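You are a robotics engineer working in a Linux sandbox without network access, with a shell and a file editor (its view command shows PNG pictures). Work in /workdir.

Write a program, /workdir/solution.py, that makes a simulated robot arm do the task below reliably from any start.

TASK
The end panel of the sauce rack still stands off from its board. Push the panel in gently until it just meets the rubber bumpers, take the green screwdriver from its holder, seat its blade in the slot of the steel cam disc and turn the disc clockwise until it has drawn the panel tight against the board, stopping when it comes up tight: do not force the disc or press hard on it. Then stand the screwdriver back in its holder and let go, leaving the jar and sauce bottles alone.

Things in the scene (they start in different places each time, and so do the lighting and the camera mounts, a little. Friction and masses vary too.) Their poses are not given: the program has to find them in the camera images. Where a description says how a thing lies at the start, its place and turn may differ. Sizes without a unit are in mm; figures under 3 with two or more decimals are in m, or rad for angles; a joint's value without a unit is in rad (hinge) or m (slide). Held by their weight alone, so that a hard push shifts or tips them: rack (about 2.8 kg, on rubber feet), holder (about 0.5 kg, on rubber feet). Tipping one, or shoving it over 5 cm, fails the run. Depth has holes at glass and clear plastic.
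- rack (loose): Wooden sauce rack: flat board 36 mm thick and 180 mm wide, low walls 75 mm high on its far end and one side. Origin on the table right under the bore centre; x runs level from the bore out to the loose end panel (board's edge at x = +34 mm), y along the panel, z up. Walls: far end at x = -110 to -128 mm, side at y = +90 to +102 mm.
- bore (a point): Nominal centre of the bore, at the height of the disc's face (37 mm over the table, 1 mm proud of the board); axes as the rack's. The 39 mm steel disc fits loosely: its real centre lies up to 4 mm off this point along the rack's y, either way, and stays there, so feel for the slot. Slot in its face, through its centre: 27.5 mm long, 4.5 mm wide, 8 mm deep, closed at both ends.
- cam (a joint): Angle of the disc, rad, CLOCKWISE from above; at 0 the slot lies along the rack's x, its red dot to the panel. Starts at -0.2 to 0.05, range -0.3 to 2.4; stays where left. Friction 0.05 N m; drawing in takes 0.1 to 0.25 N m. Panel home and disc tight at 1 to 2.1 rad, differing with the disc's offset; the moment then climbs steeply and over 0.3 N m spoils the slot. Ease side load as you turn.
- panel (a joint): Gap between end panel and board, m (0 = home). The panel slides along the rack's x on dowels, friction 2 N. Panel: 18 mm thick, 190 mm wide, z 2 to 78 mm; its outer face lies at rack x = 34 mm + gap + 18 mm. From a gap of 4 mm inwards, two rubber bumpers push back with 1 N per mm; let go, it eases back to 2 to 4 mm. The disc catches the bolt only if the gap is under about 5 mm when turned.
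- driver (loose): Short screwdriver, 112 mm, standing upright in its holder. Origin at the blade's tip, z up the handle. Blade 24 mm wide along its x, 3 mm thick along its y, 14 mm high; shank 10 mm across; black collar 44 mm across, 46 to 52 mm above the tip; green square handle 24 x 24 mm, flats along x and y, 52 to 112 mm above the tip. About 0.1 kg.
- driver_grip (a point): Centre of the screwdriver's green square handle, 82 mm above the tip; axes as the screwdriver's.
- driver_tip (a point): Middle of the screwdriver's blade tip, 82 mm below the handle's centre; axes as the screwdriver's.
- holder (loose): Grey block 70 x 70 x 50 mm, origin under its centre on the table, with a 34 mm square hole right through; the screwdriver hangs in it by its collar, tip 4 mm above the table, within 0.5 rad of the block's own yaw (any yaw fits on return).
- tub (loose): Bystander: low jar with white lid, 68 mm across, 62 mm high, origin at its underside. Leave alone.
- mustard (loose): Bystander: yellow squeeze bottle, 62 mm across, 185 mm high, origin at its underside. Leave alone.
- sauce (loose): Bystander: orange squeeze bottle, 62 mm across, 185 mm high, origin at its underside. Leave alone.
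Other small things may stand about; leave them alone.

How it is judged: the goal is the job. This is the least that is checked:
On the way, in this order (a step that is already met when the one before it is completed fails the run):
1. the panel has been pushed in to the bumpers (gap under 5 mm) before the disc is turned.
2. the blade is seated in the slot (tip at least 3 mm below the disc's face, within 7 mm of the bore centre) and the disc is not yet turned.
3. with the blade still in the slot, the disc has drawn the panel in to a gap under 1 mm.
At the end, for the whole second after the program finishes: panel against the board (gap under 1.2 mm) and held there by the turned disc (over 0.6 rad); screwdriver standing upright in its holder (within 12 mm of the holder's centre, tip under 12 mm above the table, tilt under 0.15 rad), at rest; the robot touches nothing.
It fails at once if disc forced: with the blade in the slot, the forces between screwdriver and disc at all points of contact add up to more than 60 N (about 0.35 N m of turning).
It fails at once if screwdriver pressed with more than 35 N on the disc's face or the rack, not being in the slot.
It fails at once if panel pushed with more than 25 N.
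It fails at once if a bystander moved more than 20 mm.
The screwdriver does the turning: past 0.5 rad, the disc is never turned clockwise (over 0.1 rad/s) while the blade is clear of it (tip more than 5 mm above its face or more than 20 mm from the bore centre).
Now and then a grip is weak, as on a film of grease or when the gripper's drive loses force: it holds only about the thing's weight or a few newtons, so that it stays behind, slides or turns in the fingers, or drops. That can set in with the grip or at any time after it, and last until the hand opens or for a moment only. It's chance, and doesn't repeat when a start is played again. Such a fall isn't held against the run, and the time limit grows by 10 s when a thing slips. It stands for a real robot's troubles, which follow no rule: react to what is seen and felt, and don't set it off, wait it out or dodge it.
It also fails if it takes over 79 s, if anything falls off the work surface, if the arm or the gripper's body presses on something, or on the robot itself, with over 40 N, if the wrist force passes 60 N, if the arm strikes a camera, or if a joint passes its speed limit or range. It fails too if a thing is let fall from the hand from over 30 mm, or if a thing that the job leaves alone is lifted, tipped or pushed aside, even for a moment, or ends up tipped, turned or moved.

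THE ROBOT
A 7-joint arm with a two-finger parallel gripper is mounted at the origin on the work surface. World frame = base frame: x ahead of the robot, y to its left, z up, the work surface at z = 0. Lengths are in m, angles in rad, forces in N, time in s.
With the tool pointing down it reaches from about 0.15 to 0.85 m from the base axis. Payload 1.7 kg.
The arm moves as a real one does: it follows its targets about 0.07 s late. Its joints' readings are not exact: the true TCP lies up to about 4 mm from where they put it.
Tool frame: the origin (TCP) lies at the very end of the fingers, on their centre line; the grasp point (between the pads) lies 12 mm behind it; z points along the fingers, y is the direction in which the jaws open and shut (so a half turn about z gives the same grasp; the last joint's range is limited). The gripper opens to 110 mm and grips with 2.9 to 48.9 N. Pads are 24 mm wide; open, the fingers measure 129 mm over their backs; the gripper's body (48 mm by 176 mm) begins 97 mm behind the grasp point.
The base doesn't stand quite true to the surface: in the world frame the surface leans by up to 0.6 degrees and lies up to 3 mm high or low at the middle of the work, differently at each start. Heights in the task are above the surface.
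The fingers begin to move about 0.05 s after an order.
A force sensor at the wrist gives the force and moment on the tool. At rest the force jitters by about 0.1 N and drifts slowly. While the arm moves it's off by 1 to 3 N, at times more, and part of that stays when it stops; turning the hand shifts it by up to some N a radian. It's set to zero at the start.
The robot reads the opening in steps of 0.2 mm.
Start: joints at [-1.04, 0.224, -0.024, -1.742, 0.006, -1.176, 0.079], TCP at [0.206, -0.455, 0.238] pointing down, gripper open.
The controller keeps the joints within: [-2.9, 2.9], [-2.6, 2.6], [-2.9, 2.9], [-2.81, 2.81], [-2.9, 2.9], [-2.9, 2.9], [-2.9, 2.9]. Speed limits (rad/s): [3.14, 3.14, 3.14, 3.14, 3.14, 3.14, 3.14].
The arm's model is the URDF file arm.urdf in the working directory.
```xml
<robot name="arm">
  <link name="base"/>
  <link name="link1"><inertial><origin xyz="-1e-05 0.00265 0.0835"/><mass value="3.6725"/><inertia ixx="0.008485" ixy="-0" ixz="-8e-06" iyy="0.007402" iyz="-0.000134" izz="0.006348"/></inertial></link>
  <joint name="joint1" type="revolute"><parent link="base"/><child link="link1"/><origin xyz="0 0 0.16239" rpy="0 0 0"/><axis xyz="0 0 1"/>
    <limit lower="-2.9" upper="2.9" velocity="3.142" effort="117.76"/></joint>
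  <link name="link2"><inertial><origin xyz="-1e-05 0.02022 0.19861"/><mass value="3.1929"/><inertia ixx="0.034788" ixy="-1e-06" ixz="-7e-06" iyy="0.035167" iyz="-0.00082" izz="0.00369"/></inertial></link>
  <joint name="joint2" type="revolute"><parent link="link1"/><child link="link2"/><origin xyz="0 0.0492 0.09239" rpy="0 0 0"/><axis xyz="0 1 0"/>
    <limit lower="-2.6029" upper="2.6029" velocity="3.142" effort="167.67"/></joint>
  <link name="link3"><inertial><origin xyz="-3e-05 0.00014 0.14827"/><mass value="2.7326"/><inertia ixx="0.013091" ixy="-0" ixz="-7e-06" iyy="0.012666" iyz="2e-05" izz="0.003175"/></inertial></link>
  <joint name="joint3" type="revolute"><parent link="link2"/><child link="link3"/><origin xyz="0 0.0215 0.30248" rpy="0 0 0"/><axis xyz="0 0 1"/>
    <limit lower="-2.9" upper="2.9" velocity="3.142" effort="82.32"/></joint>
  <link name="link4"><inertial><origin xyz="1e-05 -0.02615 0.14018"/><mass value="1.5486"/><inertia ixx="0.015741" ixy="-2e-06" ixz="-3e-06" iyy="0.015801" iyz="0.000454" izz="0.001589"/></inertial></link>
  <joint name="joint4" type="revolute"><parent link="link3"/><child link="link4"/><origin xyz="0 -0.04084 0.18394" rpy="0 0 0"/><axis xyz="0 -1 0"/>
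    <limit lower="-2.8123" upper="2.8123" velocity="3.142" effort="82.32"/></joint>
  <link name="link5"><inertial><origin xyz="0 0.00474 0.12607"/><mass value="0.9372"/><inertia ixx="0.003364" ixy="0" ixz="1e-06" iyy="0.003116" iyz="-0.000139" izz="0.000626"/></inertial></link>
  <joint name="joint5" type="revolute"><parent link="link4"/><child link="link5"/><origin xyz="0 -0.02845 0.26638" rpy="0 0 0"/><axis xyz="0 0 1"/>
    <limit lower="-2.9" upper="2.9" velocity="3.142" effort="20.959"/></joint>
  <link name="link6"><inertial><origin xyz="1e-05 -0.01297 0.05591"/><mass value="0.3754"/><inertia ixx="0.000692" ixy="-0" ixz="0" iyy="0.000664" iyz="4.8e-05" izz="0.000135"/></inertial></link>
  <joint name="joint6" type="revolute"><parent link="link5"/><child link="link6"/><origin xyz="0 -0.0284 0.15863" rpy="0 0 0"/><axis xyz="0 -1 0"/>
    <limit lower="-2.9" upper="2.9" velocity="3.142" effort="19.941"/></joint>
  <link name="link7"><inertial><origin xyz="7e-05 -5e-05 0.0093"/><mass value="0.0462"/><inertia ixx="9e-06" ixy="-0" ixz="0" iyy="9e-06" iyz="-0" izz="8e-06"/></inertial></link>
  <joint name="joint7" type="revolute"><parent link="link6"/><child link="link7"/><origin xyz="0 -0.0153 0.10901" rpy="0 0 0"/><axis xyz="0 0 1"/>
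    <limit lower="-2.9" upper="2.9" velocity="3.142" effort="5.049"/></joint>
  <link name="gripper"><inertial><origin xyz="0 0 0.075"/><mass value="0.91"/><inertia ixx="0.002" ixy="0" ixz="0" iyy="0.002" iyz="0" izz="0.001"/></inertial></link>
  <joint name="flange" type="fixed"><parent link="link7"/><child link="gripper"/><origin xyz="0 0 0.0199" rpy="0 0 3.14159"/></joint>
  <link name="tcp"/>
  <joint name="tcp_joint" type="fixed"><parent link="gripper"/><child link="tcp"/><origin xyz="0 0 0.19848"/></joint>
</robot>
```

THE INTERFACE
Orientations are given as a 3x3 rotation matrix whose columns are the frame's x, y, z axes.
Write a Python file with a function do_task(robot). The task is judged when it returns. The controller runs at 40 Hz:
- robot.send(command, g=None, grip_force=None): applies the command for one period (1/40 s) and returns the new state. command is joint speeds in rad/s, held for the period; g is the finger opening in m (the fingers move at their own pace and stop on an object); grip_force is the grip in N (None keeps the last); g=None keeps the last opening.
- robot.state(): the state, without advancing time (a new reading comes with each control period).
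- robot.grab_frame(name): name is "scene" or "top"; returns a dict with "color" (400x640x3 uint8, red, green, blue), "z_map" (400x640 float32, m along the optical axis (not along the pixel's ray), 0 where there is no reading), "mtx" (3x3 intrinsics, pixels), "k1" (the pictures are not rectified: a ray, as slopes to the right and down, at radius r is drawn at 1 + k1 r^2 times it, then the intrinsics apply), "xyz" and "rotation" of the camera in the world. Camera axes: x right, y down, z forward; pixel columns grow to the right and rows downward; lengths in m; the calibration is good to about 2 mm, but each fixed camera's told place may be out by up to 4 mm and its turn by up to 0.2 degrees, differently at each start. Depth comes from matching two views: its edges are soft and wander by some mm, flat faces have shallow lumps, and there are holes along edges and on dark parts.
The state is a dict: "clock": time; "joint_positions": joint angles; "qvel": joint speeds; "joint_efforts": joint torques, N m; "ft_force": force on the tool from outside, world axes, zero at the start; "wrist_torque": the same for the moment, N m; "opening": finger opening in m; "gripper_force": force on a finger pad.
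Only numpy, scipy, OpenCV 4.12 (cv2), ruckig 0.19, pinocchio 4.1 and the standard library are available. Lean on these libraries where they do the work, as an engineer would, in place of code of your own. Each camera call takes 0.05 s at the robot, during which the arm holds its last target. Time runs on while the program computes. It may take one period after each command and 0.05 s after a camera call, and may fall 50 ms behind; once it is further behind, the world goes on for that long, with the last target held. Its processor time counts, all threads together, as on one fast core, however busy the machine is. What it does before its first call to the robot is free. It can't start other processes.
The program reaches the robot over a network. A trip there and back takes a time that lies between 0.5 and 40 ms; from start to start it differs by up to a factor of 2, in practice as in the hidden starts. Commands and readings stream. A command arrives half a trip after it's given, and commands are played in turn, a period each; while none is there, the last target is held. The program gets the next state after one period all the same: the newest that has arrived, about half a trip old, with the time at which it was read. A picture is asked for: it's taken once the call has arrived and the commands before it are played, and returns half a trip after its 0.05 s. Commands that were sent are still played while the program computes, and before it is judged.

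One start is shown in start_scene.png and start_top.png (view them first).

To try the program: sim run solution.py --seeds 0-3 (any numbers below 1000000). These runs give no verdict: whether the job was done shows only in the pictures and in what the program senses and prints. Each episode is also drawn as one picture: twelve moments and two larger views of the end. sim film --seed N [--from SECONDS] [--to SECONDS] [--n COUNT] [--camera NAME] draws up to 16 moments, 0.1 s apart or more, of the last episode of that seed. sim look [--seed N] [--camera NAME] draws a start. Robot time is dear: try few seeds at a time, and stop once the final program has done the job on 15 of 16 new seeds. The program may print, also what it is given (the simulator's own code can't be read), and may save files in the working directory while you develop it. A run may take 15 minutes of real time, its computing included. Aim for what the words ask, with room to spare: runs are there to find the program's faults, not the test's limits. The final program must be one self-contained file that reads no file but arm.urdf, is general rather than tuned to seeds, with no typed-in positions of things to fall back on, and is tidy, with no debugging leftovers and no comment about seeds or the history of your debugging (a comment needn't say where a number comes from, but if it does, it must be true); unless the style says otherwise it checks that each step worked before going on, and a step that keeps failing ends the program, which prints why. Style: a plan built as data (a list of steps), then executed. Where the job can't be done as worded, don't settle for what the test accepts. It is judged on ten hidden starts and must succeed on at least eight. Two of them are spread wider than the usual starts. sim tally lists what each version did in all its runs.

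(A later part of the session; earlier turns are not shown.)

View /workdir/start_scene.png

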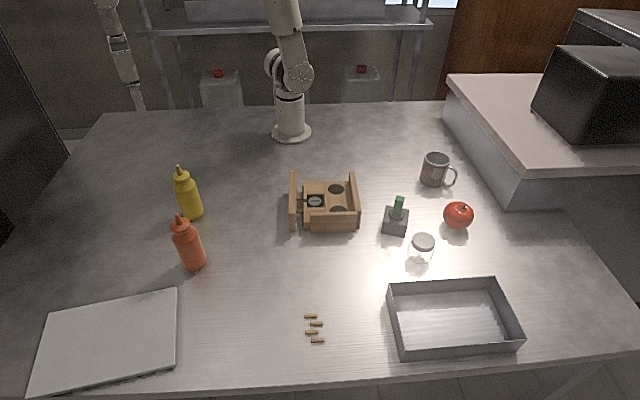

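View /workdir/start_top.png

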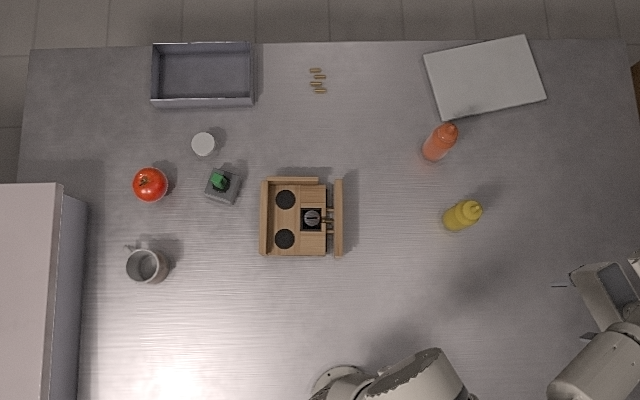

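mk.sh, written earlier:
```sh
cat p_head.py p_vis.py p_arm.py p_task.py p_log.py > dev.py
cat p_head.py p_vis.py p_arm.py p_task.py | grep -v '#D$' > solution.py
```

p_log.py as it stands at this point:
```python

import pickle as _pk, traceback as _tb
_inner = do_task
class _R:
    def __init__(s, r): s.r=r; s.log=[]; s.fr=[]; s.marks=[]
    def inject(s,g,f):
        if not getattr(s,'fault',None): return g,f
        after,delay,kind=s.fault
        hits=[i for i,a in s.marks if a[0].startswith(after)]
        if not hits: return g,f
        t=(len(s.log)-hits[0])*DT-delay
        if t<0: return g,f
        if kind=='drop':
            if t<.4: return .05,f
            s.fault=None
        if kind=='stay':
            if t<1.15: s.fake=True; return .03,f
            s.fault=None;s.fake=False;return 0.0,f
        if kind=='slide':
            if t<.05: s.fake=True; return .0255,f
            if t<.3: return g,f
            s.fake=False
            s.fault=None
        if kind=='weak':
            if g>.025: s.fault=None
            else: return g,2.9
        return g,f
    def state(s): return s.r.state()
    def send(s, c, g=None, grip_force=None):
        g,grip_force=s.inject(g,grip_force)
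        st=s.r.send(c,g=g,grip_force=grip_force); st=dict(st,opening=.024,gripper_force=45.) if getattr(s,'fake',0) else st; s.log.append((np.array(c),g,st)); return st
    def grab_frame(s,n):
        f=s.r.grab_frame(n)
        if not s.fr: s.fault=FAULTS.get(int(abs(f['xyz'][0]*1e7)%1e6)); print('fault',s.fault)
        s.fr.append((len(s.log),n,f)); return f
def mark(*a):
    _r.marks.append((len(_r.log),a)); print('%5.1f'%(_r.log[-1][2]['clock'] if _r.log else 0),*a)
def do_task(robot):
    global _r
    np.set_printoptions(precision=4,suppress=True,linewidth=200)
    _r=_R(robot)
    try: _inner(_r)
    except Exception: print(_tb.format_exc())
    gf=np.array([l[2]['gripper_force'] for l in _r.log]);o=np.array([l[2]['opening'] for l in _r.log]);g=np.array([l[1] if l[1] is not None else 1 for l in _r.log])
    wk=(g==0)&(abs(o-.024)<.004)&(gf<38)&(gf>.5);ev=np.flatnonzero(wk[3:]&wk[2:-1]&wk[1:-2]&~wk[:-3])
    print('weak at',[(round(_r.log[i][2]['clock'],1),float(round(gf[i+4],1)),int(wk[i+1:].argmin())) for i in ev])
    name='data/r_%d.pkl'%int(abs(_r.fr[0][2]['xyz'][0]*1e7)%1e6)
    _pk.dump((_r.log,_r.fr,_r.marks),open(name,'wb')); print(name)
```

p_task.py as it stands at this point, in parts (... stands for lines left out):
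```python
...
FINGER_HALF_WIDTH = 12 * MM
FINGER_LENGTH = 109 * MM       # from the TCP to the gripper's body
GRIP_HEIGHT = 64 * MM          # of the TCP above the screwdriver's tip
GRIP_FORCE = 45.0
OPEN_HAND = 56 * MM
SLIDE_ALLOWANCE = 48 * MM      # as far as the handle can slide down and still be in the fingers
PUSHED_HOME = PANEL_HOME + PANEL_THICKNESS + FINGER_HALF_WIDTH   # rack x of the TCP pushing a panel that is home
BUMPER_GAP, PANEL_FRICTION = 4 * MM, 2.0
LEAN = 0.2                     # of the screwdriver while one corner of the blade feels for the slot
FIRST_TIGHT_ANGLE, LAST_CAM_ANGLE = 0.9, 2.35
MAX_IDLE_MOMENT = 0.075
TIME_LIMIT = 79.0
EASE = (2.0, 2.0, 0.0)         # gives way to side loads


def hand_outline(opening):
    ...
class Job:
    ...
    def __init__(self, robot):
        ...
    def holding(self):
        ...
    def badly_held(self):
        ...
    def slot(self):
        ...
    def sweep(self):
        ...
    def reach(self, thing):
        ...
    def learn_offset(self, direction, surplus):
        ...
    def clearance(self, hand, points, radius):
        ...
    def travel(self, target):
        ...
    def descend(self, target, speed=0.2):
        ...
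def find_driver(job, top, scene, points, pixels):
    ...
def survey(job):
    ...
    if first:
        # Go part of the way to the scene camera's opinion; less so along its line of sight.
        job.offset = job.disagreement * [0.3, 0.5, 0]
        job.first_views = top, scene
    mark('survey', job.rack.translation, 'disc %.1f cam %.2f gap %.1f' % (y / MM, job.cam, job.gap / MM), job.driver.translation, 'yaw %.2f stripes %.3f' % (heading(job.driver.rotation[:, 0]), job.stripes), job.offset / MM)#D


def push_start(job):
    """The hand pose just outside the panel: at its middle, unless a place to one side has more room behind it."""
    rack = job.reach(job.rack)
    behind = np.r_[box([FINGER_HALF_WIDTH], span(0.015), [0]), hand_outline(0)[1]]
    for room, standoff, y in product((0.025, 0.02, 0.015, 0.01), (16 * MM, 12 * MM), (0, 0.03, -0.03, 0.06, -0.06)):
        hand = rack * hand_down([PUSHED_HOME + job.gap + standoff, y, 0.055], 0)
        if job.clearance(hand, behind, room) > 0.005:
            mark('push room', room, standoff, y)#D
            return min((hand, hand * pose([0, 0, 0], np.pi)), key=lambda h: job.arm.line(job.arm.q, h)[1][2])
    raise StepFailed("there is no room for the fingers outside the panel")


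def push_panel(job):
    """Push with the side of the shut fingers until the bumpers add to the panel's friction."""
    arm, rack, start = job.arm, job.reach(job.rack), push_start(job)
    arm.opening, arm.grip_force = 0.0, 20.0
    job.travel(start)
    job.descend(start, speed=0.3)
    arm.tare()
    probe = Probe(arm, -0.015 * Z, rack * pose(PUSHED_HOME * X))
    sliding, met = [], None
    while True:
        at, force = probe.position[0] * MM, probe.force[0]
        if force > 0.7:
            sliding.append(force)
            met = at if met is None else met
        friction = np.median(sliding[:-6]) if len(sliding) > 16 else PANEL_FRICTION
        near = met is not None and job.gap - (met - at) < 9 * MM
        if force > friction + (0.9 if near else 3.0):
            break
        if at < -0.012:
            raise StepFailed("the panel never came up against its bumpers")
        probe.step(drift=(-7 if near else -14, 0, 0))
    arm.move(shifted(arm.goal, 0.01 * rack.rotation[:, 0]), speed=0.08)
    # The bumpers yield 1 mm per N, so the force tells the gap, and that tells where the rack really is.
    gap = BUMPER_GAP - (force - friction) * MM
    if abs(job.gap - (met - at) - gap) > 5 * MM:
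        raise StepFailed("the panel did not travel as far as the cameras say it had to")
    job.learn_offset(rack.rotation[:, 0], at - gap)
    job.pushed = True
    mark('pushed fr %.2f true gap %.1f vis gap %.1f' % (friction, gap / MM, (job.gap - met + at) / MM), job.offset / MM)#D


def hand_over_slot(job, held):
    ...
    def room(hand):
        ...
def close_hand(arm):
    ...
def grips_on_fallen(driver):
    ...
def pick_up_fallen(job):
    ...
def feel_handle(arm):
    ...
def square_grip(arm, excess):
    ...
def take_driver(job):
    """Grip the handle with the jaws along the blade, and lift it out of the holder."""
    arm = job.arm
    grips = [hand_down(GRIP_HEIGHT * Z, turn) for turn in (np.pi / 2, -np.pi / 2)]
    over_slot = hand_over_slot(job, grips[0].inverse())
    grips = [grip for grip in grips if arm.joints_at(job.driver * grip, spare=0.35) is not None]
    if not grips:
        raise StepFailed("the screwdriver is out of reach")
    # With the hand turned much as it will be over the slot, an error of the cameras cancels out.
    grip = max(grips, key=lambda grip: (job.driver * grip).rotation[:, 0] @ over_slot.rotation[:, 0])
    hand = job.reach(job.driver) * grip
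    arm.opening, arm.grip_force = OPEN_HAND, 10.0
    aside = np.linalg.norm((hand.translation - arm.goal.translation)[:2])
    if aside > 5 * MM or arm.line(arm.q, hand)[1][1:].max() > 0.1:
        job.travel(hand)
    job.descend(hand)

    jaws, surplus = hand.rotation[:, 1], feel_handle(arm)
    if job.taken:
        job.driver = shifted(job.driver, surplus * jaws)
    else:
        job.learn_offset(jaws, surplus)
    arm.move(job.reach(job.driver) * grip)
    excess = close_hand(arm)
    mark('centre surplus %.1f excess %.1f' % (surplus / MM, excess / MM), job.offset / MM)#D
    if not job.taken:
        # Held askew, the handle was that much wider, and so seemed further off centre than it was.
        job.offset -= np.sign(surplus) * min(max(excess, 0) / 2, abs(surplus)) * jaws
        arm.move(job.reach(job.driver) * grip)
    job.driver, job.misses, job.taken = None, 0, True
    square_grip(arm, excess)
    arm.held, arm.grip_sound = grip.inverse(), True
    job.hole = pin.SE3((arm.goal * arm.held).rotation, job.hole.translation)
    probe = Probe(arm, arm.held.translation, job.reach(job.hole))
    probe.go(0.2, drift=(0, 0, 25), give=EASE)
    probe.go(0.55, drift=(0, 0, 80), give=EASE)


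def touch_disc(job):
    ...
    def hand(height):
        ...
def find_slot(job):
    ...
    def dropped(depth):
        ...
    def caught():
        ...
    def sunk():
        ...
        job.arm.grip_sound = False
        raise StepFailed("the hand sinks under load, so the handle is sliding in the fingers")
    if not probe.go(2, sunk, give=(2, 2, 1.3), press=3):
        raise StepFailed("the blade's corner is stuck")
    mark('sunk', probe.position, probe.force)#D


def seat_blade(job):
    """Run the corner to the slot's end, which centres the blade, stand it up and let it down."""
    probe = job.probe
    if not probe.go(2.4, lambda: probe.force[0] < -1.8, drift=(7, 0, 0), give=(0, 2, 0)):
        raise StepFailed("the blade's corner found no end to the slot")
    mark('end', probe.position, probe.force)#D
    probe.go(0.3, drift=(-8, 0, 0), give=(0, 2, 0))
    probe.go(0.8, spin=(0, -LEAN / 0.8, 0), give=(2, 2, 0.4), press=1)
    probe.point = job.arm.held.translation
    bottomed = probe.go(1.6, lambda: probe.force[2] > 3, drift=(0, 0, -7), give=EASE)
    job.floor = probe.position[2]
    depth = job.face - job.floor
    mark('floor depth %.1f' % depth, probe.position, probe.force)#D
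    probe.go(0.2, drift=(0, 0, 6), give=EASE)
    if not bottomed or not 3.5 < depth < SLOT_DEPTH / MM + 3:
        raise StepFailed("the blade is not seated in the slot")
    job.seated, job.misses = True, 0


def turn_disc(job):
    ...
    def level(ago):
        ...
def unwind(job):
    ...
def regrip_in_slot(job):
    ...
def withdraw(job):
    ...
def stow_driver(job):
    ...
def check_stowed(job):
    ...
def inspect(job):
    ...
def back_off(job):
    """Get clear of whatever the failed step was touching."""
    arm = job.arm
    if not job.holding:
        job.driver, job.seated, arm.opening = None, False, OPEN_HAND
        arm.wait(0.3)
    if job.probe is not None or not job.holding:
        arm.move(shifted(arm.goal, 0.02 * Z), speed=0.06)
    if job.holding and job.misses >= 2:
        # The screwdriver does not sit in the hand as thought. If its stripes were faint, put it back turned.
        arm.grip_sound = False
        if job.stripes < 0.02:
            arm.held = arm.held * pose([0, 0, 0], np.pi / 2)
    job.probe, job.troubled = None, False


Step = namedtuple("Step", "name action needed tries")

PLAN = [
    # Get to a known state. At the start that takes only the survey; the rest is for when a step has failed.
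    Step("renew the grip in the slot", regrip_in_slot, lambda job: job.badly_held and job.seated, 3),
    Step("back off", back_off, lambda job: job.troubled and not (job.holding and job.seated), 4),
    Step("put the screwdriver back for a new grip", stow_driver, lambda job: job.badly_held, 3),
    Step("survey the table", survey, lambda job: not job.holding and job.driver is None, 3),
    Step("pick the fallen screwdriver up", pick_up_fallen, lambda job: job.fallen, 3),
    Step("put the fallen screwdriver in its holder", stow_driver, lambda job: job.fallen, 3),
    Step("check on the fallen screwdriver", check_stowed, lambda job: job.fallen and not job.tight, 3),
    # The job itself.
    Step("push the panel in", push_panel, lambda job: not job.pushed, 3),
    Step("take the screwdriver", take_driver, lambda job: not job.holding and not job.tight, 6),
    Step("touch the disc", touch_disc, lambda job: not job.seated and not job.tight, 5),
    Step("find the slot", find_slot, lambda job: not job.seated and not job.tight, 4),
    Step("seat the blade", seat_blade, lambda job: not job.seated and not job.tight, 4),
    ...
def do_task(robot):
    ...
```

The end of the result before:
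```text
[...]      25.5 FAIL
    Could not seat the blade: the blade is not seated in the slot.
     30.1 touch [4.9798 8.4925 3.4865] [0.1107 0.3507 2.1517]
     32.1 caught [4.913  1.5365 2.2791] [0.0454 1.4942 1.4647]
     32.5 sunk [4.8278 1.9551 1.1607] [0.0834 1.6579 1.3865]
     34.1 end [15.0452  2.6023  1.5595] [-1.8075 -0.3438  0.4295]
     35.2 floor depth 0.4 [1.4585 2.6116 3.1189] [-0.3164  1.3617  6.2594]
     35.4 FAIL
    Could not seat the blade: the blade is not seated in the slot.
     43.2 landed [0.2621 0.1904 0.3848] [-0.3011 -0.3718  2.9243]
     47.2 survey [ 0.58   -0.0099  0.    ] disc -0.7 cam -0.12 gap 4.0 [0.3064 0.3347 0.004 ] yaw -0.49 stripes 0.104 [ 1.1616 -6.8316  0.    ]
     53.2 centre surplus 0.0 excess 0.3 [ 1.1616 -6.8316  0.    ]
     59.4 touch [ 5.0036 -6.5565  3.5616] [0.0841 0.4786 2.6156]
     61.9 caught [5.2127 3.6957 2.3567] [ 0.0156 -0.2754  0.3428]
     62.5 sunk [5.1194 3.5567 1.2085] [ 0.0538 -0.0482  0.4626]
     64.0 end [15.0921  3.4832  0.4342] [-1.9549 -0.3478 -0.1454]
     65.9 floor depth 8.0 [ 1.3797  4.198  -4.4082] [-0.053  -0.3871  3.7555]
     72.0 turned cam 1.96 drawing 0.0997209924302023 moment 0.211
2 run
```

```bash
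cd /workdir && ls -t data | head -3; cat p_log.py | tail -3; grep -h "floor depth" all.txt | awk '{print $4}' | sort -n | uniq -c | tr '\n' ';'; echo; grep -h "centre surplus" all.txt | awk '{print $6}' | sort -n | uniq -c | tr '\n' ';'; echo;  grep -h "square" all.txt | tr '\n' ';'; grep -h 'push room' all.txt | cut -c10- | sort | uniq -c; sim --help
```

```text
r_604049.pkl
r_460423.pkl
r_466515.pkl
    print('weak at',[(round(_r.log[i][2]['clock'],1),float(round(gf[i+4],1)),int(wk[i+1:].argmin())) for i in ev])
    name='data/r_%d.pkl'%int(abs(_r.fr[0][2]['xyz'][0]*1e7)%1e6)
    _pk.dump((_r.log,_r.fr,_r.marks),open(name,'wb')); print(name)
      1 -0.1;      1 0.4;      1 0.5;      1 0.8;      1 0.9;      1 1.0;      1 7.6;      1 7.7;      7 7.8;      7 7.9;     15 8.0;      7 8.1;      1 8.2;
     24 -0.2;      8 -0.0;      2 0.2;      3 0.3;      1 0.5;      2 0.7;      1 0.9;      1 1.8;
     12.7 square 1.8 -> 0.3;     12.6 square 0.9 -> 1.2;     13.6 square 1.2 -> 0.5;      1  push room 0.01 0.012 -0.06
      1  push room 0.025 0.016 -0.03
      6  push room 0.025 0.016 0
usage: sim [-h] {run,look,film,tally} ...

positional arguments:
  {run,look,film,tally}

options:
  -h, --help            show this help message and exit
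```

```bash
cd /workdir && python3 - <<'E'
s=open('p_log.py').read()
s=s.replace("        g,grip_force=s.inject(g,grip_force)\n","        if s.log and s.log[-1][2]['clock']>STOP: raise RuntimeError('stop')\n        g,grip_force=s.inject(g,grip_force)\n")
open('p_log.py','w').write(s)
E
printf 'FAULTS={}\nSTOP=26\n' > faults.py; sh mk.sh; sim run dev.py --seeds 112 | grep -e data/ -e floor -e square; grep -n -B8 -A3 -E "floor depth (-0.1|0.5|0.8|1.0)" all.txt | cut -c1-170
```

```text
    data/r_192440.pkl
68-     32.0 FAIL
69-    Could not take the screwdriver: the fingers did not close on the flats of the handle.
70-     36.3 survey [ 0.5468 -0.0846  0.    ] disc -2.4 cam -0.11 gap 4.1 [0.3642 0.3135 0.004 ] yaw -0.03 stripes 0.062 [ 5.1128 -7.648   0.    ]
71-     41.8 centre push 0.40 surplus 3.4 [ 5.9427 -7.7421  0.    ]
72-     49.2 touch [ 4.7663 -6.3057 -1.8675] [0.2512 0.2714 2.2751]
73-     51.4 caught [ 4.724   2.3881 -3.1081] [-0.0785  0.0522 -0.2688]
74-     51.9 sunk [ 4.592   2.4658 -3.9693] [-0.123   0.7363  2.2659]
75-     52.2 end [ 5.1549  2.8154 -4.4062] [-1.8882  0.4319  3.4286]
76:     53.3 floor depth 0.8 [-6.3917  3.8592 -2.6222] [0.7927 0.6787 8.3845]
77-     53.5 FAIL
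78-    Could not seat the blade: the blade is not seated in the slot.
79-     58.9 touch [ 4.8223  8.7126 -1.915 ] [0.3468 0.4117 2.6522]
80-     60.8 caught [ 4.8915  1.9889 -3.1452] [0.1296 0.7812 0.4596]
81-     61.2 sunk [ 4.974   2.505  -4.3089] [-0.1857  1.6613  1.6713]
82-     62.5 end [12.4185  3.9529 -4.1209] [-1.9072  0.0653 -0.5068]
83:     63.6 floor depth 0.5 [-0.0064  4.3776 -2.3716] [0.5815 1.0608 4.8265]
84-     63.8 FAIL
85-    Could not seat the blade: the blade is not seated in the slot.
86-     71.6 landed [0.1636 0.25   0.8069] [-0.404  -0.2221  2.9195]
--
403-     22.7 end [13.2098  0.4735 -1.8454] [-2.0501  0.0114 -0.4522]
404-     24.6 floor depth 8.0 [-0.6624  1.0114 -6.3931] [-0.1715  0.1009  4.2838]
405-     25.4 FAIL
406-    Could not turn the disc: the blade turns without the disc.
407-     29.9 touch [4.8517 8.2836 1.5436] [0.3418 0.372  2.836 ]
408-     32.5 caught [ 4.8538 -0.9924  0.3174] [0.0071 1.0721 0.421 ]
409-     33.0 sunk [ 4.9242 -0.5073 -0.7876] [0.3411 1.6985 3.8667]
410-     34.3 end [13.4044 -1.3091 -0.2925] [-2.1253 -0.5003  0.511 ]
411:     35.4 floor depth -0.1 [ 1.0021 -1.0279  1.6046] [0.484  0.4055 3.2754]
412-     35.6 FAIL
413-    Could not seat the blade: the blade is not seated in the slot.
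414-     43.2 landed [0.4575 0.2841 1.478 ] [-0.3461 -0.079   2.4207]
415-     45.4 centre surplus 0.0 excess 0.2 [ 2.7555 -8.795   0.    ]
416-     51.8 touch [ 4.741  -6.7792  0.7486] [0.2679 0.3598 2.5531]
417-     53.4 caught [ 5.0284 -0.1634 -0.4762] [-0.128  -0.1008 -0.6459]
418-     53.9 sunk [ 4.7856 -0.1546 -1.5747] [0.1015 0.8151 1.9849]
419-     54.2 end [ 6.0947  0.0693 -2.0621] [-1.8084  0.1759  2.7543]
420:     55.4 floor depth 1.0 [-5.0847  1.0608 -0.2174] [0.8388 0.4936 7.4824]
421-     55.5 FAIL
422-    Could not seat the blade: the blade is not seated in the slot.
423-     60.2 touch [4.9732 8.2686 0.6546] [0.2983 0.5136 2.9614]
```

```bash
cd /workdir && sed -n 395,440p all.txt | cut -c1-170; python3 - <<'E'
import pickle
log,fr,marks=pickle.load(open('data/r_192440.pkl','rb'))
for m in marks: print(m)
E
python3 pl.py 192440 19 26
```

View /workdir/pics/a.png

```text
  printed:
    fault None
      0.0 survey [ 0.6093 -0.014   0.    ] disc -3.4 cam -0.19 gap 25.0 [0.5482 0.3532 0.004 ] yaw -0.06 stripes 0.068 [-1.6199 -2.0108  0.    ]
      7.2 pushed fr 2.49 true gap 3.0 vis gap 4.5 [-2.2964 -8.2595  0.    ]
     12.7 centre surplus 5.7 excess 0.3 [ 2.9271 -8.8061  0.    ]
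     19.1 touch [ 4.8922 -6.8179  1.6225] [0.2904 0.3376 2.3724]
     20.9 caught [4.9917 0.7027 0.3845] [-0.0446 -0.0893 -0.4559]
     21.4 sunk [ 4.8934  0.5504 -0.716 ] [-0.1039  0.023  -0.5732]
     22.7 end [13.2098  0.4735 -1.8454] [-2.0501  0.0114 -0.4522]
     24.6 floor depth 8.0 [-0.6624  1.0114 -6.3931] [-0.1715  0.1009  4.2838]
     25.4 FAIL
    Could not turn the disc: the blade turns without the disc.
     29.9 touch [4.8517 8.2836 1.5436] [0.3418 0.372  2.836 ]
     32.5 caught [ 4.8538 -0.9924  0.3174] [0.0071 1.0721 0.421 ]
     33.0 sunk [ 4.9242 -0.5073 -0.7876] [0.3411 1.6985 3.8667]
     34.3 end [13.4044 -1.3091 -0.2925] [-2.1253 -0.5003  0.511 ]
     35.4 floor depth -0.1 [ 1.0021 -1.0279  1.6046] [0.484  0.4055 3.2754]
     35.6 FAIL
    Could not seat the blade: the blade is not seated in the slot.
     43.2 landed [0.4575 0.2841 1.478 ] [-0.3461 -0.079   2.4207]
     45.4 centre surplus 0.0 excess 0.2 [ 2.7555 -8.795   0.    ]
     51.8 touch [ 4.741  -6.7792  0.7486] [0.2679 0.3598 2.5531]
     53.4 caught [ 5.0284 -0.1634 -0.4762] [-0.128  -0.1008 -0.6459]
     53.9 sunk [ 4.7856 -0.1546 -1.5747] [0.1015 0.8151 1.9849]
     54.2 end [ 6.0947  0.0693 -2.0621] [-1.8084  0.1759  2.7543]
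     55.4 floor depth 1.0 [-5.0847  1.0608 -0.2174] [0.8388 0.4936 7.4824]
     55.5 FAIL
    Could not seat the blade: the blade is not seated in the slot.
     60.2 touch [4.9732 8.2686 0.6546] [0.2983 0.5136 2.9614]
     62.6 caught [ 5.0001 -0.7178 -0.5662] [0.0861 0.4705 0.3737]
     63.1 sunk [ 5.1137 -0.4466 -1.7529] [0.0071 1.123  0.931 ]
     64.4 end [13.2097  0.2747 -1.7607] [-1.862  -1.3099  0.0161]
     66.4 floor depth 7.9 [-0.2209  0.9544 -7.2694] [ 0.001  -0.014   4.6402]
     70.7 turned cam 1.41 drawing 0.11679160055735525 moment 0.191
seed 33: ran (41.94 s, 1.15 s of it while the program computed)
  peaks (forces smoothed over 0.04 s; joint_speed as a share of its limit): {'wrist_N': 6.69, 'joint_speed': 0.64}
  printed:
    fault None
      0.0 survey [ 0.5791 -0.0006  0.    ] disc -2.1 cam -0.13 gap 17.6 [0.5328 0.232  0.004 ] yaw 0.25 stripes 0.019 [0.0377 0.0791 0.    ]
      7.0 pushed fr 2.59 true gap 3.1 vis gap 3.9 [-0.2946 -2.1316  0.    ]
     11.4 centre surplus -2.9 excess -0.0 [ 2.4568 -2.4473  0.    ]
     17.6 touch [ 5.1954 -6.5448  1.2226] [0.1071 0.2664 2.484 ]
     19.5 caught [ 5.3569  0.9876 -0.004 ] [ 0.0448 -0.2234  0.1688]
     20.0 sunk [ 5.2338  0.8572 -1.1029] [ 0.0577 -0.0287  0.1128]
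     21.3 end [13.5149  0.7097 -1.9615] [-1.9713 -0.1981 -0.0593]
     23.2 floor depth 7.9 [-0.5474  0.3037 -6.6662] [0.0361 0.2816 3.8324]
(0, ('survey', array([ 0.5799468 , -0.00989788,  0.        ]), 'disc -0.6 cam -0.14 gap 13.8', array([0.30676918, 0.33513643, 0.004     ]), 'yaw -0.50 stripes 0.104', array([ 2.27995167, -3.094983  ,  0.        ])))
(0, ('push room', 0.025, 0.016, 0))
(225, ('pushed fr 2.48 true gap 2.9 vis gap 4.5', array([ 1.14454918, -6.88846754,  0.        ])))
(435, ('centre surplus 0.0 excess -0.2', array([ 1.14454918, -6.88846754,  0.        ])))
(437, ('FAIL',))
(447, ('landed', array([ 0.38515019,  1.32552333, -0.1759162 ]), array([-0.41697375, -0.36707889,  1.91795012])))
(539, ('centre surplus 0.0 excess -0.2', array([ 1.14454918, -6.88846754,  0.        ])))
(785, ('touch', array([ 5.05052775, -6.50211652,  3.4502928 ]), array([0.18172697, 0.34763325, 2.20970601])))
(910, ('caught', array([5.23865133, 5.93934965, 2.23585297]), array([0.0986143 , 0.06172631, 0.45340375])))
(933, ('sunk', array([5.3367401 , 5.90015958, 1.03779233]), array([0.06765404, 0.02374877, 0.22022555])))
(998, ('end', array([15.20665773,  5.55585074,  0.27068652]), array([-1.9416342 , -0.39089858, -0.06578746])))
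```

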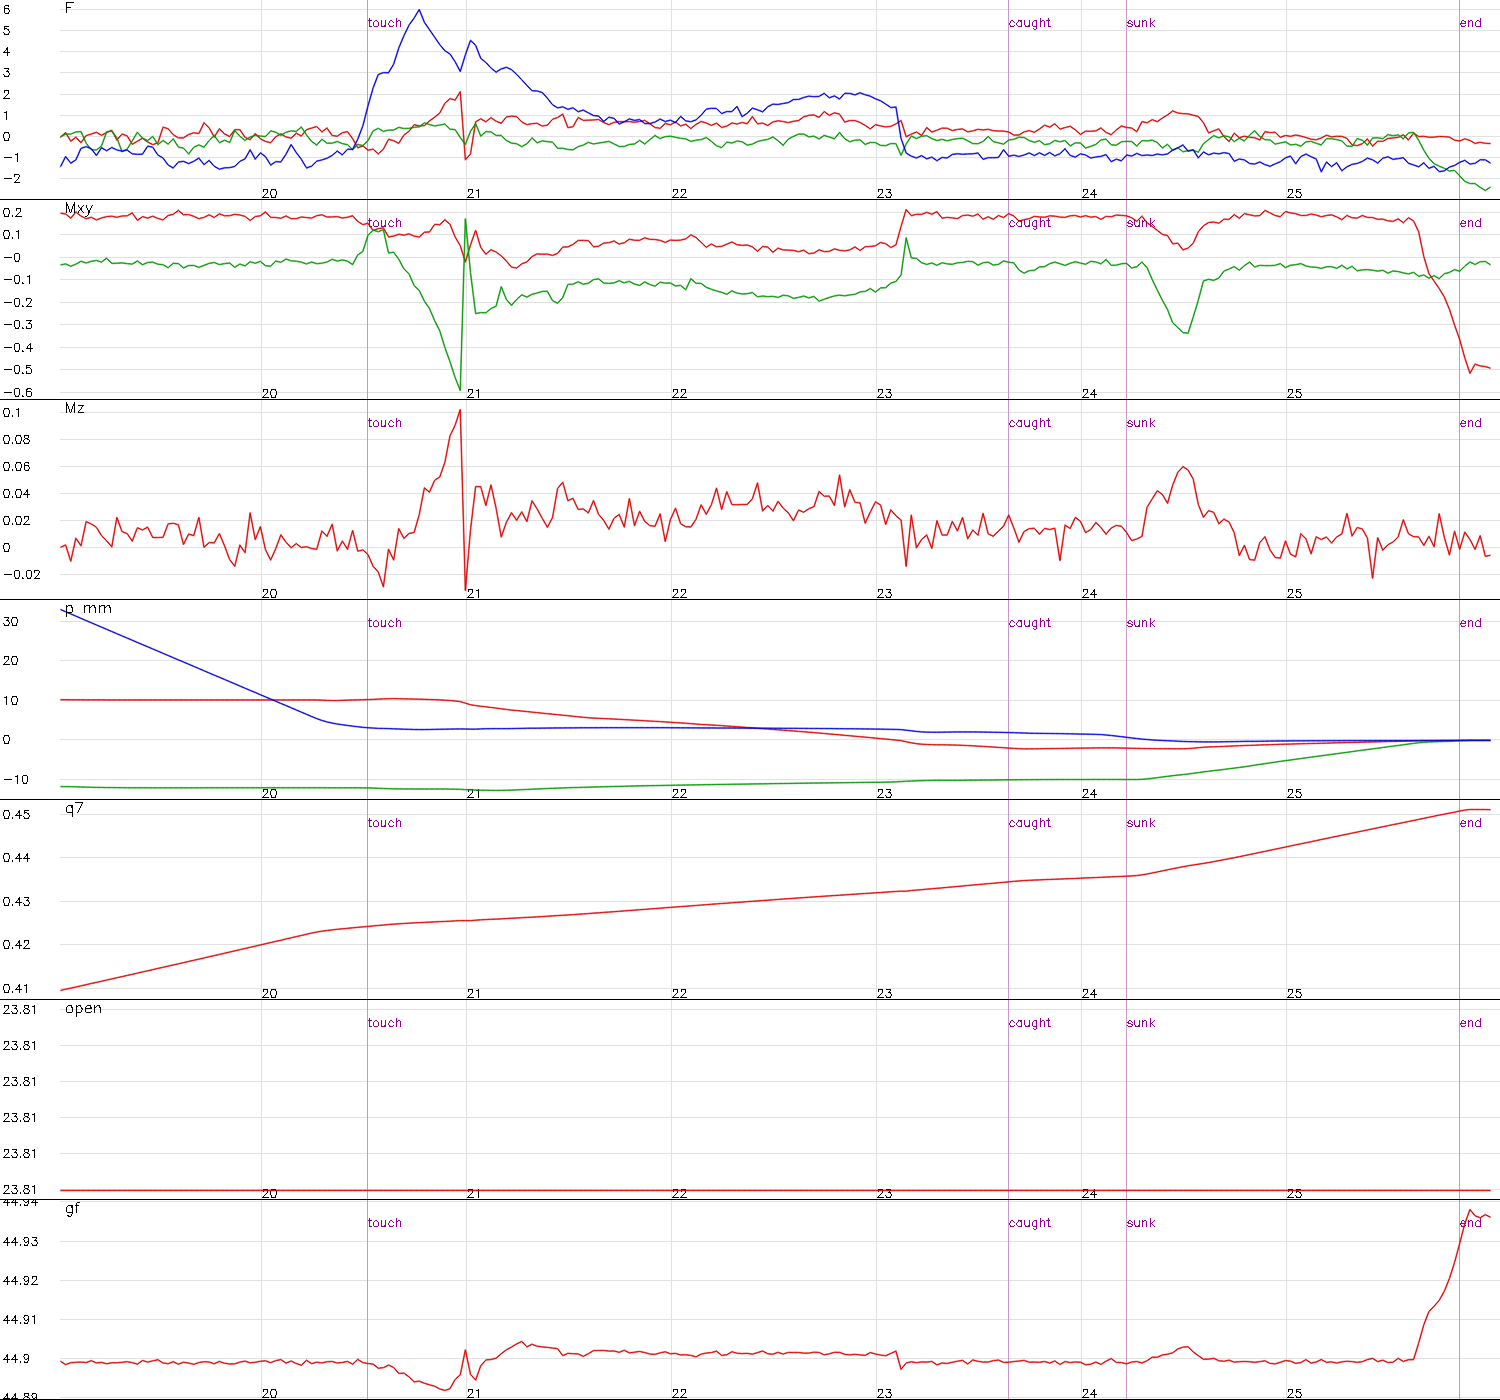

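```bash
cd /workdir && cat > hm.py <<'E'
import sys,pickle
exec(open('p_head.py').read()+open('p_vis.py').read())
log,fr,marks=pickle.load(open('data/r_%s.pkl'%sys.argv[1],'rb'))
top=View([f for i,n,f in fr if n=='top'][:2]);pts,pix=top.relief()
x,y,yaw=fit_rack(top,rough_rack(pts,top.colors(pix)));rack=pose([x,y,0],yaw);gap=fit_gap(top,rack,pts)
L=place(rack.inverse(),pts);L[:,0]-=0.052+gap
k=(abs(L[:,0]-.05)<.15)&(abs(L[:,1])<.2);im=np.full((1200,900,3),255,np.uint8)
for p in sorted(L[k],key=lambda p:p[2]):
    c=cv2.applyColorMap(np.uint8([[np.clip(p[2]/.19*255,0,255)]]),cv2.COLORMAP_JET)[0,0]
    cv2.circle(im,(int((p[0]+.1)*3000),int((.2-p[1])*3000)),3,tuple(map(int,c)),-1)
for a in np.arange(-.1,.2,.02): cv2.line(im,(int((a+.1)*3000),0),(int((a+.1)*3000),1200),(128,)*3);cv2.putText(im,'%d'%round(a*1e3),(int((a+.1)*3000),12),0,.45,(0,0,0))
for a in np.arange(-.2,.2,.02): cv2.line(im,(0,int((.2-a)*3000)),(900,int((.2-a)*3000)),(128,)*3);cv2.putText(im,'%d'%round(a*1e3),(0,int((.2-a)*3000)),0,.45,(255,255,255))
cv2.imwrite('pics/c.png',im)
E
python3 hm.py 604049; python3 pl.py 604049 2 10
```

View /workdir/pics/c.png

```bash
cd /workdir && ls pics | grep _111; sim film --seed 111 --from 4.5 --to 9.5 --n 6 --camera scene
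```

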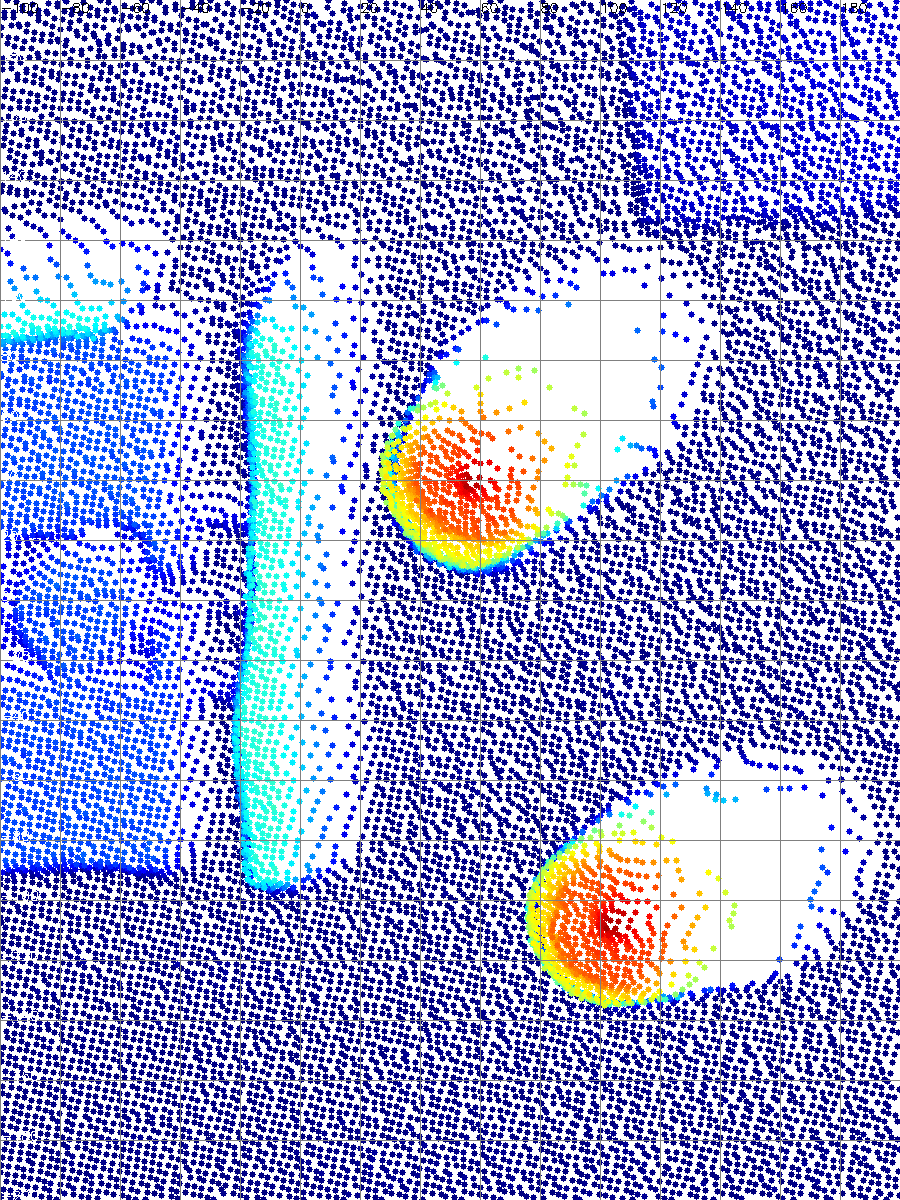

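```text
film_106_111.png
film_108_111.png
picture: /workdir/pics/part_1_111.png
```

```bash
cd /workdir && python3 - <<'E'
s=open('p_task.py').read()
a=s.index('def push_start(job):');b=s.index('def push_panel(job):')
s=s[:a]+'''def push_start(job):
    """The hand pose just outside the panel: upright at its middle, unless there is more room for the hand
    to one side or with its body leaning over the rack."""
    rack = job.reach(job.rack)
    behind = np.r_[box([FINGER_HALF_WIDTH], span(0.015), [0]), hand_outline(0)[1]]
    for room, lean, standoff, y in product((0.025, 0.02, 0.015, 0.01), (0, 0.2), (16 * MM, 12 * MM),
                                           (0, 0.025, -0.025, 0.05, -0.05, 0.075, -0.075)):
        if FORCE_LEAN and lean == 0: continue#D
        edge = pin.SE3(rotation(-lean * Y), np.array([PUSHED_HOME + job.gap + standoff, y, PANEL_TOP]))
        hand = rack * edge * hand_down(-PUSH_OVERLAP * Z, 0)
        if job.clearance(hand, behind, room) > 0.005:
            mark('push room', room, lean, standoff, y)#D
            return min((hand, hand * pose([0, 0, 0], np.pi)), key=lambda h: job.arm.line(job.arm.q, h)[1][2])
    raise StepFailed("there is no room for the fingers outside the panel")


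'''+s[b:]
s=s.replace("probe = Probe(arm, -0.015 * Z, rack * pose(PUSHED_HOME * X))","probe = Probe(arm, -PUSH_OVERLAP * Z, rack * pose(PUSHED_HOME * X))")
s=s.replace("BUMPER_GAP, PANEL_FRICTION =","PUSH_OVERLAP = 23 * MM         # of the fingertips below the panel's top edge\nBUMPER_GAP, PANEL_FRICTION =")
a=s.index('def seat_blade(job):');b=s.index("    probe.go(0.8, spin=(0, -LEAN / 0.8, 0)")
s=s[:a]+'''def sink_blade(job):
    """Run the corner to the slot's end, which centres the blade, and lower it until its whole edge is in.
    A blade that is askew wedges on the slot's rim instead, and is twisted about its corner until it goes."""
    arm, probe = job.arm, job.probe

    def deep():
        return probe.position[2] < job.face - LEAN * BLADE_WIDTH / MM - 0.8

    def twist(angle):
        rate = np.sign(angle) * 0.15
        for _ in range(round(angle / rate / DT)):
            probe.step(spin=(0, 0, rate), give=(2, 2, 1.3), press=2.5)
            probe.frame = probe.frame * pose([0, 0, 0], rate * DT)
            job.cam -= rate * DT
            if deep() or arm.wrench(3)[3:] @ arm.goal.rotation[:, 2] * np.sign(angle) > 0.12:
                break

    for angle in (-0.12, 0.27, None):
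        if not probe.go(2.4, lambda: probe.force[0] < -1.8, drift=(7, 0, 0), give=(0, 2, 0.5)):
            raise StepFailed("the blade's corner found no end to the slot")
        mark('end', probe.position, probe.force)#D
        probe.go(0.3, drift=(-8, 0, 0), give=(0, 2, 0))
        probe.go(1.2, lambda: deep() or probe.force[2] > 2.5, drift=(0, 0, -5), give=EASE)
        mark('lowered %.1f' % (job.face - probe.position[2]), probe.position, probe.force)#D
        if angle is not None and not deep():
            twist(angle)
            mark('twisted %.1f cam %.2f' % (job.face - probe.position[2], job.cam), probe.position, probe.force)#D
        if deep():
            return
    raise StepFailed("the blade does not line up with the slot")


def seat_blade(job):
    """Stand the screwdriver up and let it down to the slot's floor."""
    probe = job.probe
'''+s[b:]
s=s.replace('''    Step("seat the blade",''','''    Step("sink the blade", sink_blade, lambda job: not job.seated and not job.tight, 4),
    Step("seat the blade",''')
s=s.replace("    arm.held, arm.grip_sound = grip.inverse(), True\n","    arm.held, arm.grip_sound = grip.inverse(), True\n    if _r.fault and _r.fault[2]=='skew': arm.held = arm.held * pose([0, 0, 0], _r.fault[1])#D\n")
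open('p_task.py','w').write(s)
E
cat faults.py; sed -n '/def inject/,/if t<0/p' p_log.py
printf 'FAULTS={604049:("none",0.11,"skew"),192440:("none",-0.11,"skew")}\nSTOP=36\nFORCE_LEAN=False\n' > faults.py; sh mk.sh; sim run dev.py --seeds 111-112 | tee -a all.txt | grep -v drawn
```

```text
FAULTS={}
STOP=26
    def inject(s,g,f):
        if not getattr(s,'fault',None): return g,f
        after,delay,kind=s.fault
        hits=[i for i,a in s.marks if a[0].startswith(after)]
        if not hits: return g,f
        t=(len(s.log)-hits[0])*DT-delay
        if t<0: return g,f
seed 111: ran (37.33 s, 0.6 s of it while the program computed)
  peaks (forces smoothed over 0.04 s; joint_speed as a share of its limit): {'wrist_N': 7.02, 'joint_speed': 0.77}
  printed:
    fault ('none', 0.11, 'skew')
      0.0 survey [ 0.5616 -0.1163  0.    ] disc -3.2 cam -0.16 gap 23.9 [0.3601 0.223  0.004 ] yaw 0.33 stripes 0.025 [-1.622  2.511  0.   ]
      0.0 push room 0.025 0.2 0.016 -0.075
      7.2 pushed fr 2.29 true gap 3.1 vis gap 3.9 [-1.5733  1.9779  0.    ]
     11.8 centre surplus -2.9 excess -0.2 [1.0848 2.2755 0.    ]
     18.1 touch [ 4.7226 -6.6921  2.213 ] [0.3794 0.2296 2.5174]
     20.2 caught [4.8184 1.2559 1.0075] [ 0.1434 -1.1267  0.4815]
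     20.7 sunk [ 4.7342  1.0036 -0.0963] [-0.0963 -2.2005  1.6334]
     22.1 end [13.8567 -0.4266 -0.3003] [-2.1418  0.067  -0.27  ]
     23.2 lowered 5.7 [12.1968 -0.711  -3.49  ] [0.2145 1.122  0.6996]
     24.4 floor depth 7.9 [-0.292  -0.1439 -5.7168] [-0.1671  1.2165  5.1558]
     28.3 turned cam 1.33 drawing 0.12610521382268242 moment 0.217
    Traceback (most recent call last):
      File "/workdir/dev.py", line 1299, in do_task
        try: _inner(_r)
             ~~~~~~^^^^
      File "/workdir/dev.py", line 1243, in do_task
        step.action(job)
        ~~~~~~~~~~~^^^^^
      File "/workdir/dev.py", line 1161, in stow_driver
        probe.go(2, lambda: probe.force[2] > 2 or probe.position[2] < lowest, drift=(0, 0, -10), give=EASE)
        ~~~~~~~~^^^^^^^^^^^^^^^^^^^^^^^^^^^^^^^^^^^^^^^^^^^^^^^^^^^^^^^^^^^^^^^^^^^^^^^^^^^^^^^^^^^^^^^^^^^
      File "/workdir/dev.py", line 616, in go
        self.step(**motion)
        ~~~~~~~~~^^^^^^^^^^
      File "/workdir/dev.py", line 611, in step
        self.arm.step(pin.SE3(turned, at - turned @ self.point))
        ~~~~~~~~~~~~~^^^^^^^^^^^^^^^^^^^^^^^^^^^^^^^^^^^^^^^^^^^
      File "/workdir/dev.py", line 494, in step
        self.state = self.robot.send(speed, g=self.opening, grip_force=self.grip_force)
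                     ~~~~~~~~~~~~~~~^^^^^^^^^^^^^^^^^^^^^^^^^^^^^^^^^^^^^^^^^^^^^^^^^^^
      File "/workdir/dev.py", line 1286, in send
        if s.log and s.log[-1][2]['clock']>STOP: raise RuntimeError('stop')
                                                 ^^^^^^^^^^^^^^^^^^^^^^^^^^
    RuntimeError: stop
    
    weak at []
    data/r_604049.pkl
seed 112: ran (37.32 s, 0.64 s of it while the program computed)
  peaks (forces smoothed over 0.04 s; joint_speed as a share of its limit): {'wrist_N': 6.8, 'joint_speed': 0.58}
  printed:
    fault ('none', -0.11, 'skew')
      0.0 survey [ 0.5799 -0.0099  0.    ] disc -0.6 cam -0.14 gap 13.8 [0.3068 0.3351 0.004 ] yaw -0.50 stripes 0.104 [ 2.28  -3.095  0.   ]
      0.0 push room 0.025 0 0.016 0
      6.5 pushed fr 2.51 true gap 3.0 vis gap 4.6 [ 1.1371 -6.9132  0.    ]
     11.7 centre surplus 0.0 excess 0.9 [ 1.1371 -6.9132  0.    ]
     12.6 square 0.9 -> 1.2
     13.6 square 1.2 -> 0.5
     19.8 touch [ 4.9399 -6.5811  3.611 ] [0.0796 0.442  2.4833]
     22.0 caught [5.3047 2.1917 2.4074] [-0.008  -0.25   -0.0982]
     22.5 sunk [5.0991 2.0808 1.4825] [0.0479 0.5703 2.0909]
     24.0 end [14.8843  1.8405  1.8447] [-1.9695 -0.305   0.4299]
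     24.5 lowered 2.0 [14.1776  1.1239  1.6409] [0.2661 1.2946 2.5548]
     25.3 twisted 3.2 cam -0.02 [13.2757  3.2826  0.4389] [-0.0257 -0.4853  0.8775]
     25.7 end [14.6147  3.3584  0.3421] [-2.2113 -0.2473 -0.1859]
     26.2 lowered 3.7 [14.2704  2.9794 -0.1361] [-1.1891  1.3284  2.6784]
     28.0 twisted 3.8 cam -0.29 [13.7958  2.6081 -0.2343] [0.1086 0.9587 3.2281]
     28.3 end [14.1196  2.7721  0.0775] [-1.9316  0.4833  2.5271]
     28.6 lowered 3.4 [13.836   2.8173  0.2016] [ 0.9667 -0.5182  2.8424]
     28.6 FAIL
    Could not sink the blade: the blade does not line up with the slot.
     33.1 touch [5.1868 8.432  3.516 ] [0.1836 0.3981 2.5571]
     35.4 caught [4.7394 0.1711 2.3132] [0.0687 2.0161 2.3264]
    Traceback (most recent call last):
      File "/workdir/dev.py", line 1299, in do_task
        try: _inner(_r)
             ~~~~~~^^^^
      File "/workdir/dev.py", line 1243, in do_task
        step.action(job)
        ~~~~~~~~~~~^^^^^
      File "/workdir/dev.py", line 1018, in find_slot
        if not probe.go(2, sunk, give=(2, 2, 1.3), press=3):
               ~~~~~~~~^^^^^^^^^^^^^^^^^^^^^^^^^^^^^^^^^^^^
      File "/workdir/dev.py", line 616, in go
        self.step(**motion)
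        ~~~~~~~~~^^^^^^^^^^
      File "/workdir/dev.py", line 611, in step
        self.arm.step(pin.SE3(turned, at - turned @ self.point))
        ~~~~~~~~~~~~~^^^^^^^^^^^^^^^^^^^^^^^^^^^^^^^^^^^^^^^^^^^
      File "/workdir/dev.py", line 494, in step
        self.state = self.robot.send(speed, g=self.opening, grip_force=self.grip_force)
                     ~~~~~~~~~~~~~~~^^^^^^^^^^^^^^^^^^^^^^^^^^^^^^^^^^^^^^^^^^^^^^^^^^^
      File "/workdir/dev.py", line 1286, in send
        if s.log and s.log[-1][2]['clock']>STOP: raise RuntimeError('stop')
                                                 ^^^^^^^^^^^^^^^^^^^^^^^^^^
    RuntimeError: stop
    
    weak at []
    data/r_192440.pkl
2 run
```

```bash
cd /workdir && python3 - <<'E'
s=open('p_task.py').read()
a=s.index('def sink_blade(job):');b=s.index('def seat_blade(job):')
s=s[:a]+'''def sink_blade(job):
    """Run the corner to the slot's end, which centres the blade, and lower it until its whole edge is in.
    A blade that is askew wedges on the slot's rim instead; it is twisted the way that lets it further down."""
    arm, probe = job.arm, job.probe

    def depth():
        return job.face - probe.position[2]

    def deep():
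        return depth() > LEAN * BLADE_WIDTH / MM + 0.8

    def twist(rate):
        for _ in range(round(0.7 / DT)):
            if deep() or np.sign(rate) * arm.wrench(3)[3:] @ arm.goal.rotation[:, 2] > 0.12:
                return
            probe.step(spin=(0, 0, rate), give=(2, 2, 1.3), press=2.5)
            probe.frame = probe.frame * pose([0, 0, 0], rate * DT)
            job.cam -= rate * DT

    rate, wedged_at = -0.15, 0.0
    for _ in range(4):
        if not probe.go(2.4, lambda: probe.force[0] < -1.8, drift=(7, 0, 0), give=(0, 2, 0.5)):
            raise StepFailed("the blade's corner found no end to the slot")
        mark('end', probe.position, probe.force)#D
        probe.go(0.3, drift=(-8, 0, 0), give=(0, 2, 0))
        probe.go(1.2, lambda: deep() or probe.force[2] > 2.5, drift=(0, 0, -5), give=EASE)
        mark('lowered %.1f' % depth(), probe.position, probe.force)#D
        if depth() < wedged_at + 0.6:
            rate = -rate
        wedged_at = depth()
        twist(rate)
        if wedged_at != depth(): mark('twisted %.1f cam %.2f' % (depth(), job.cam), probe.position, probe.force)#D
        if deep():
            return
    raise StepFailed("the blade does not line up with the slot")


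'''+s[b:]
s=s.replace("FIRST_TIGHT_ANGLE, LAST_CAM_ANGLE = 0.9, 2.35","FIRST_TIGHT_ANGLE, LAST_CAM_ANGLE = 0.8, 2.35")
open('p_task.py','w').write(s)
s=open('p_log.py').read()
s=s.replace("raise RuntimeError('stop')","raise KeyError('stop')").replace("    except Exception: print","    except KeyError: print('cut off')\n    except Exception: print")
open('p_log.py','w').write(s)
E
printf 'FAULTS={604049:("none",0.2,"skew"),192440:("none",-0.11,"skew")}\nSTOP=40\nFORCE_LEAN=True\n' > faults.py; sh mk.sh; sim run dev.py --seeds 111-112 | tee -a all.txt | grep -v drawn
```

```text
seed 111: ran (41.33 s, 0.65 s of it while the program computed)
  peaks (forces smoothed over 0.04 s; joint_speed as a share of its limit): {'wrist_N': 7.01, 'joint_speed': 0.77}
  printed:
    fault ('none', 0.2, 'skew')
      0.0 survey [ 0.5616 -0.1163  0.    ] disc -3.2 cam -0.16 gap 23.9 [0.3601 0.223  0.004 ] yaw 0.33 stripes 0.025 [-1.622  2.511  0.   ]
      0.0 push room 0.025 0.2 0.016 -0.075
      7.3 pushed fr 2.29 true gap 3.0 vis gap 3.8 [-1.5771  2.019   0.    ]
     11.9 centre surplus -2.9 excess -0.2 [1.081  2.3165 0.    ]
     18.1 touch [ 4.7252 -6.7092  2.1947] [0.3297 0.1376 2.3812]
     20.8 caught [4.8115 2.502  1.0244] [-0.0179 -3.0883  1.9649]
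     21.6 sunk [ 4.6848  1.0784 -0.1575] [-0.3262 -1.5188  1.8114]
     23.0 end [14.0929  0.5728  0.5768] [-1.8057  0.0403  0.0054]
     23.7 lowered 2.9 [12.6887  0.3631 -0.6568] [ 0.0614 -0.147   2.5164]
     24.4 twisted 2.6 cam -0.06 [12.2946  1.3335 -0.4351] [-0.1711 -0.6777  3.8447]
     24.6 end [13.3181  1.3779 -0.2888] [-1.8274 -0.0911  4.2159]
     24.9 lowered 2.5 [13.6073  1.3551 -0.2931] [-0.3606  0.2408  4.2784]
     25.6 twisted 2.4 cam -0.16 [13.1327  0.2965 -0.2348] [0.1498 0.1154 1.4454]
     26.0 end [14.0301  0.3264 -0.0779] [-2.274   0.1424  0.2552]
     26.7 lowered 3.1 [13.2067  0.1726 -0.9529] [0.073  0.0516 2.8832]
     27.4 twisted 4.9 cam -0.27 [12.6417 -0.8343 -2.6577] [ 0.0673 -0.0043  0.4577]
     27.7 end [13.319  -0.7042 -2.5126] [-1.8583  0.3078  0.2099]
     28.3 lowered 5.7 [12.5859 -0.8743 -3.485 ] [-0.0708  0.0346  0.0828]
     29.4 floor depth 7.9 [-0.9293 -0.2399 -5.6885] [0.115  0.4275 3.6708]
     33.3 turned cam 1.24 drawing 0.12629499835753277 moment 0.219
    cut off
    weak at []
    data/r_604049.pkl
seed 112: ran (41.32 s, 0.67 s of it while the program computed)
  peaks (forces smoothed over 0.04 s; joint_speed as a share of its limit): {'wrist_N': 6.65, 'joint_speed': 0.66}
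  printed:
    fault ('none', -0.11, 'skew')
      0.0 survey [ 0.5799 -0.0099  0.    ] disc -0.6 cam -0.14 gap 13.8 [0.3068 0.3351 0.004 ] yaw -0.50 stripes 0.104 [ 2.28  -3.095  0.   ]
      0.0 push room 0.025 0.2 0.016 0
      6.5 pushed fr 2.37 true gap 3.0 vis gap 4.4 [ 1.2251 -6.6194  0.    ]
     11.8 centre surplus 0.0 excess 0.9 [ 1.2251 -6.6194  0.    ]
     12.7 square 0.9 -> 1.4
     13.7 square 1.4 -> 0.3
     19.8 touch [ 4.9742 -6.5895  3.5875] [0.1898 0.3737 2.2033]
     22.0 caught [5.1901 2.0703 2.3767] [ 0.0394 -0.2791  0.0224]
     22.5 sunk [4.9844 1.959  1.4127] [0.0926 0.5529 2.0876]
     24.0 end [14.5756  1.7469  1.7077] [-1.9156 -0.3168  0.6977]
     24.5 lowered 2.1 [13.9039  1.0322  1.4553] [0.2276 1.314  3.0064]
     25.2 twisted 3.1 cam -0.03 [13.059   2.9319  0.4948] [-0.0451 -0.4783  1.1416]
     25.6 end [14.4121  3.002   0.4552] [-2.3399 -0.3512  0.2629]
     26.1 lowered 3.6 [13.9543  2.5454 -0.0111] [-0.858   1.5076  2.8452]
     26.8 twisted 5.2 cam 0.07 [12.5216  3.9644 -1.6272] [ 0.1929 -0.6378  0.5493]
     27.2 end [13.8264  3.8615 -1.9194] [-2.0935 -0.3752 -0.1203]
     27.6 lowered 5.6 [13.9054  3.4958 -2.04  ] [-2.5488 -0.015   0.6861]
     28.8 floor depth 8.0 [-0.5545  3.1809 -4.4106] [-0.4317  0.54    3.0024]
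     34.8 turned cam 2.06 drawing 0.08832939322511874 moment 0.201
    cut off
    weak at []
    data/r_192440.pkl
2 run
```

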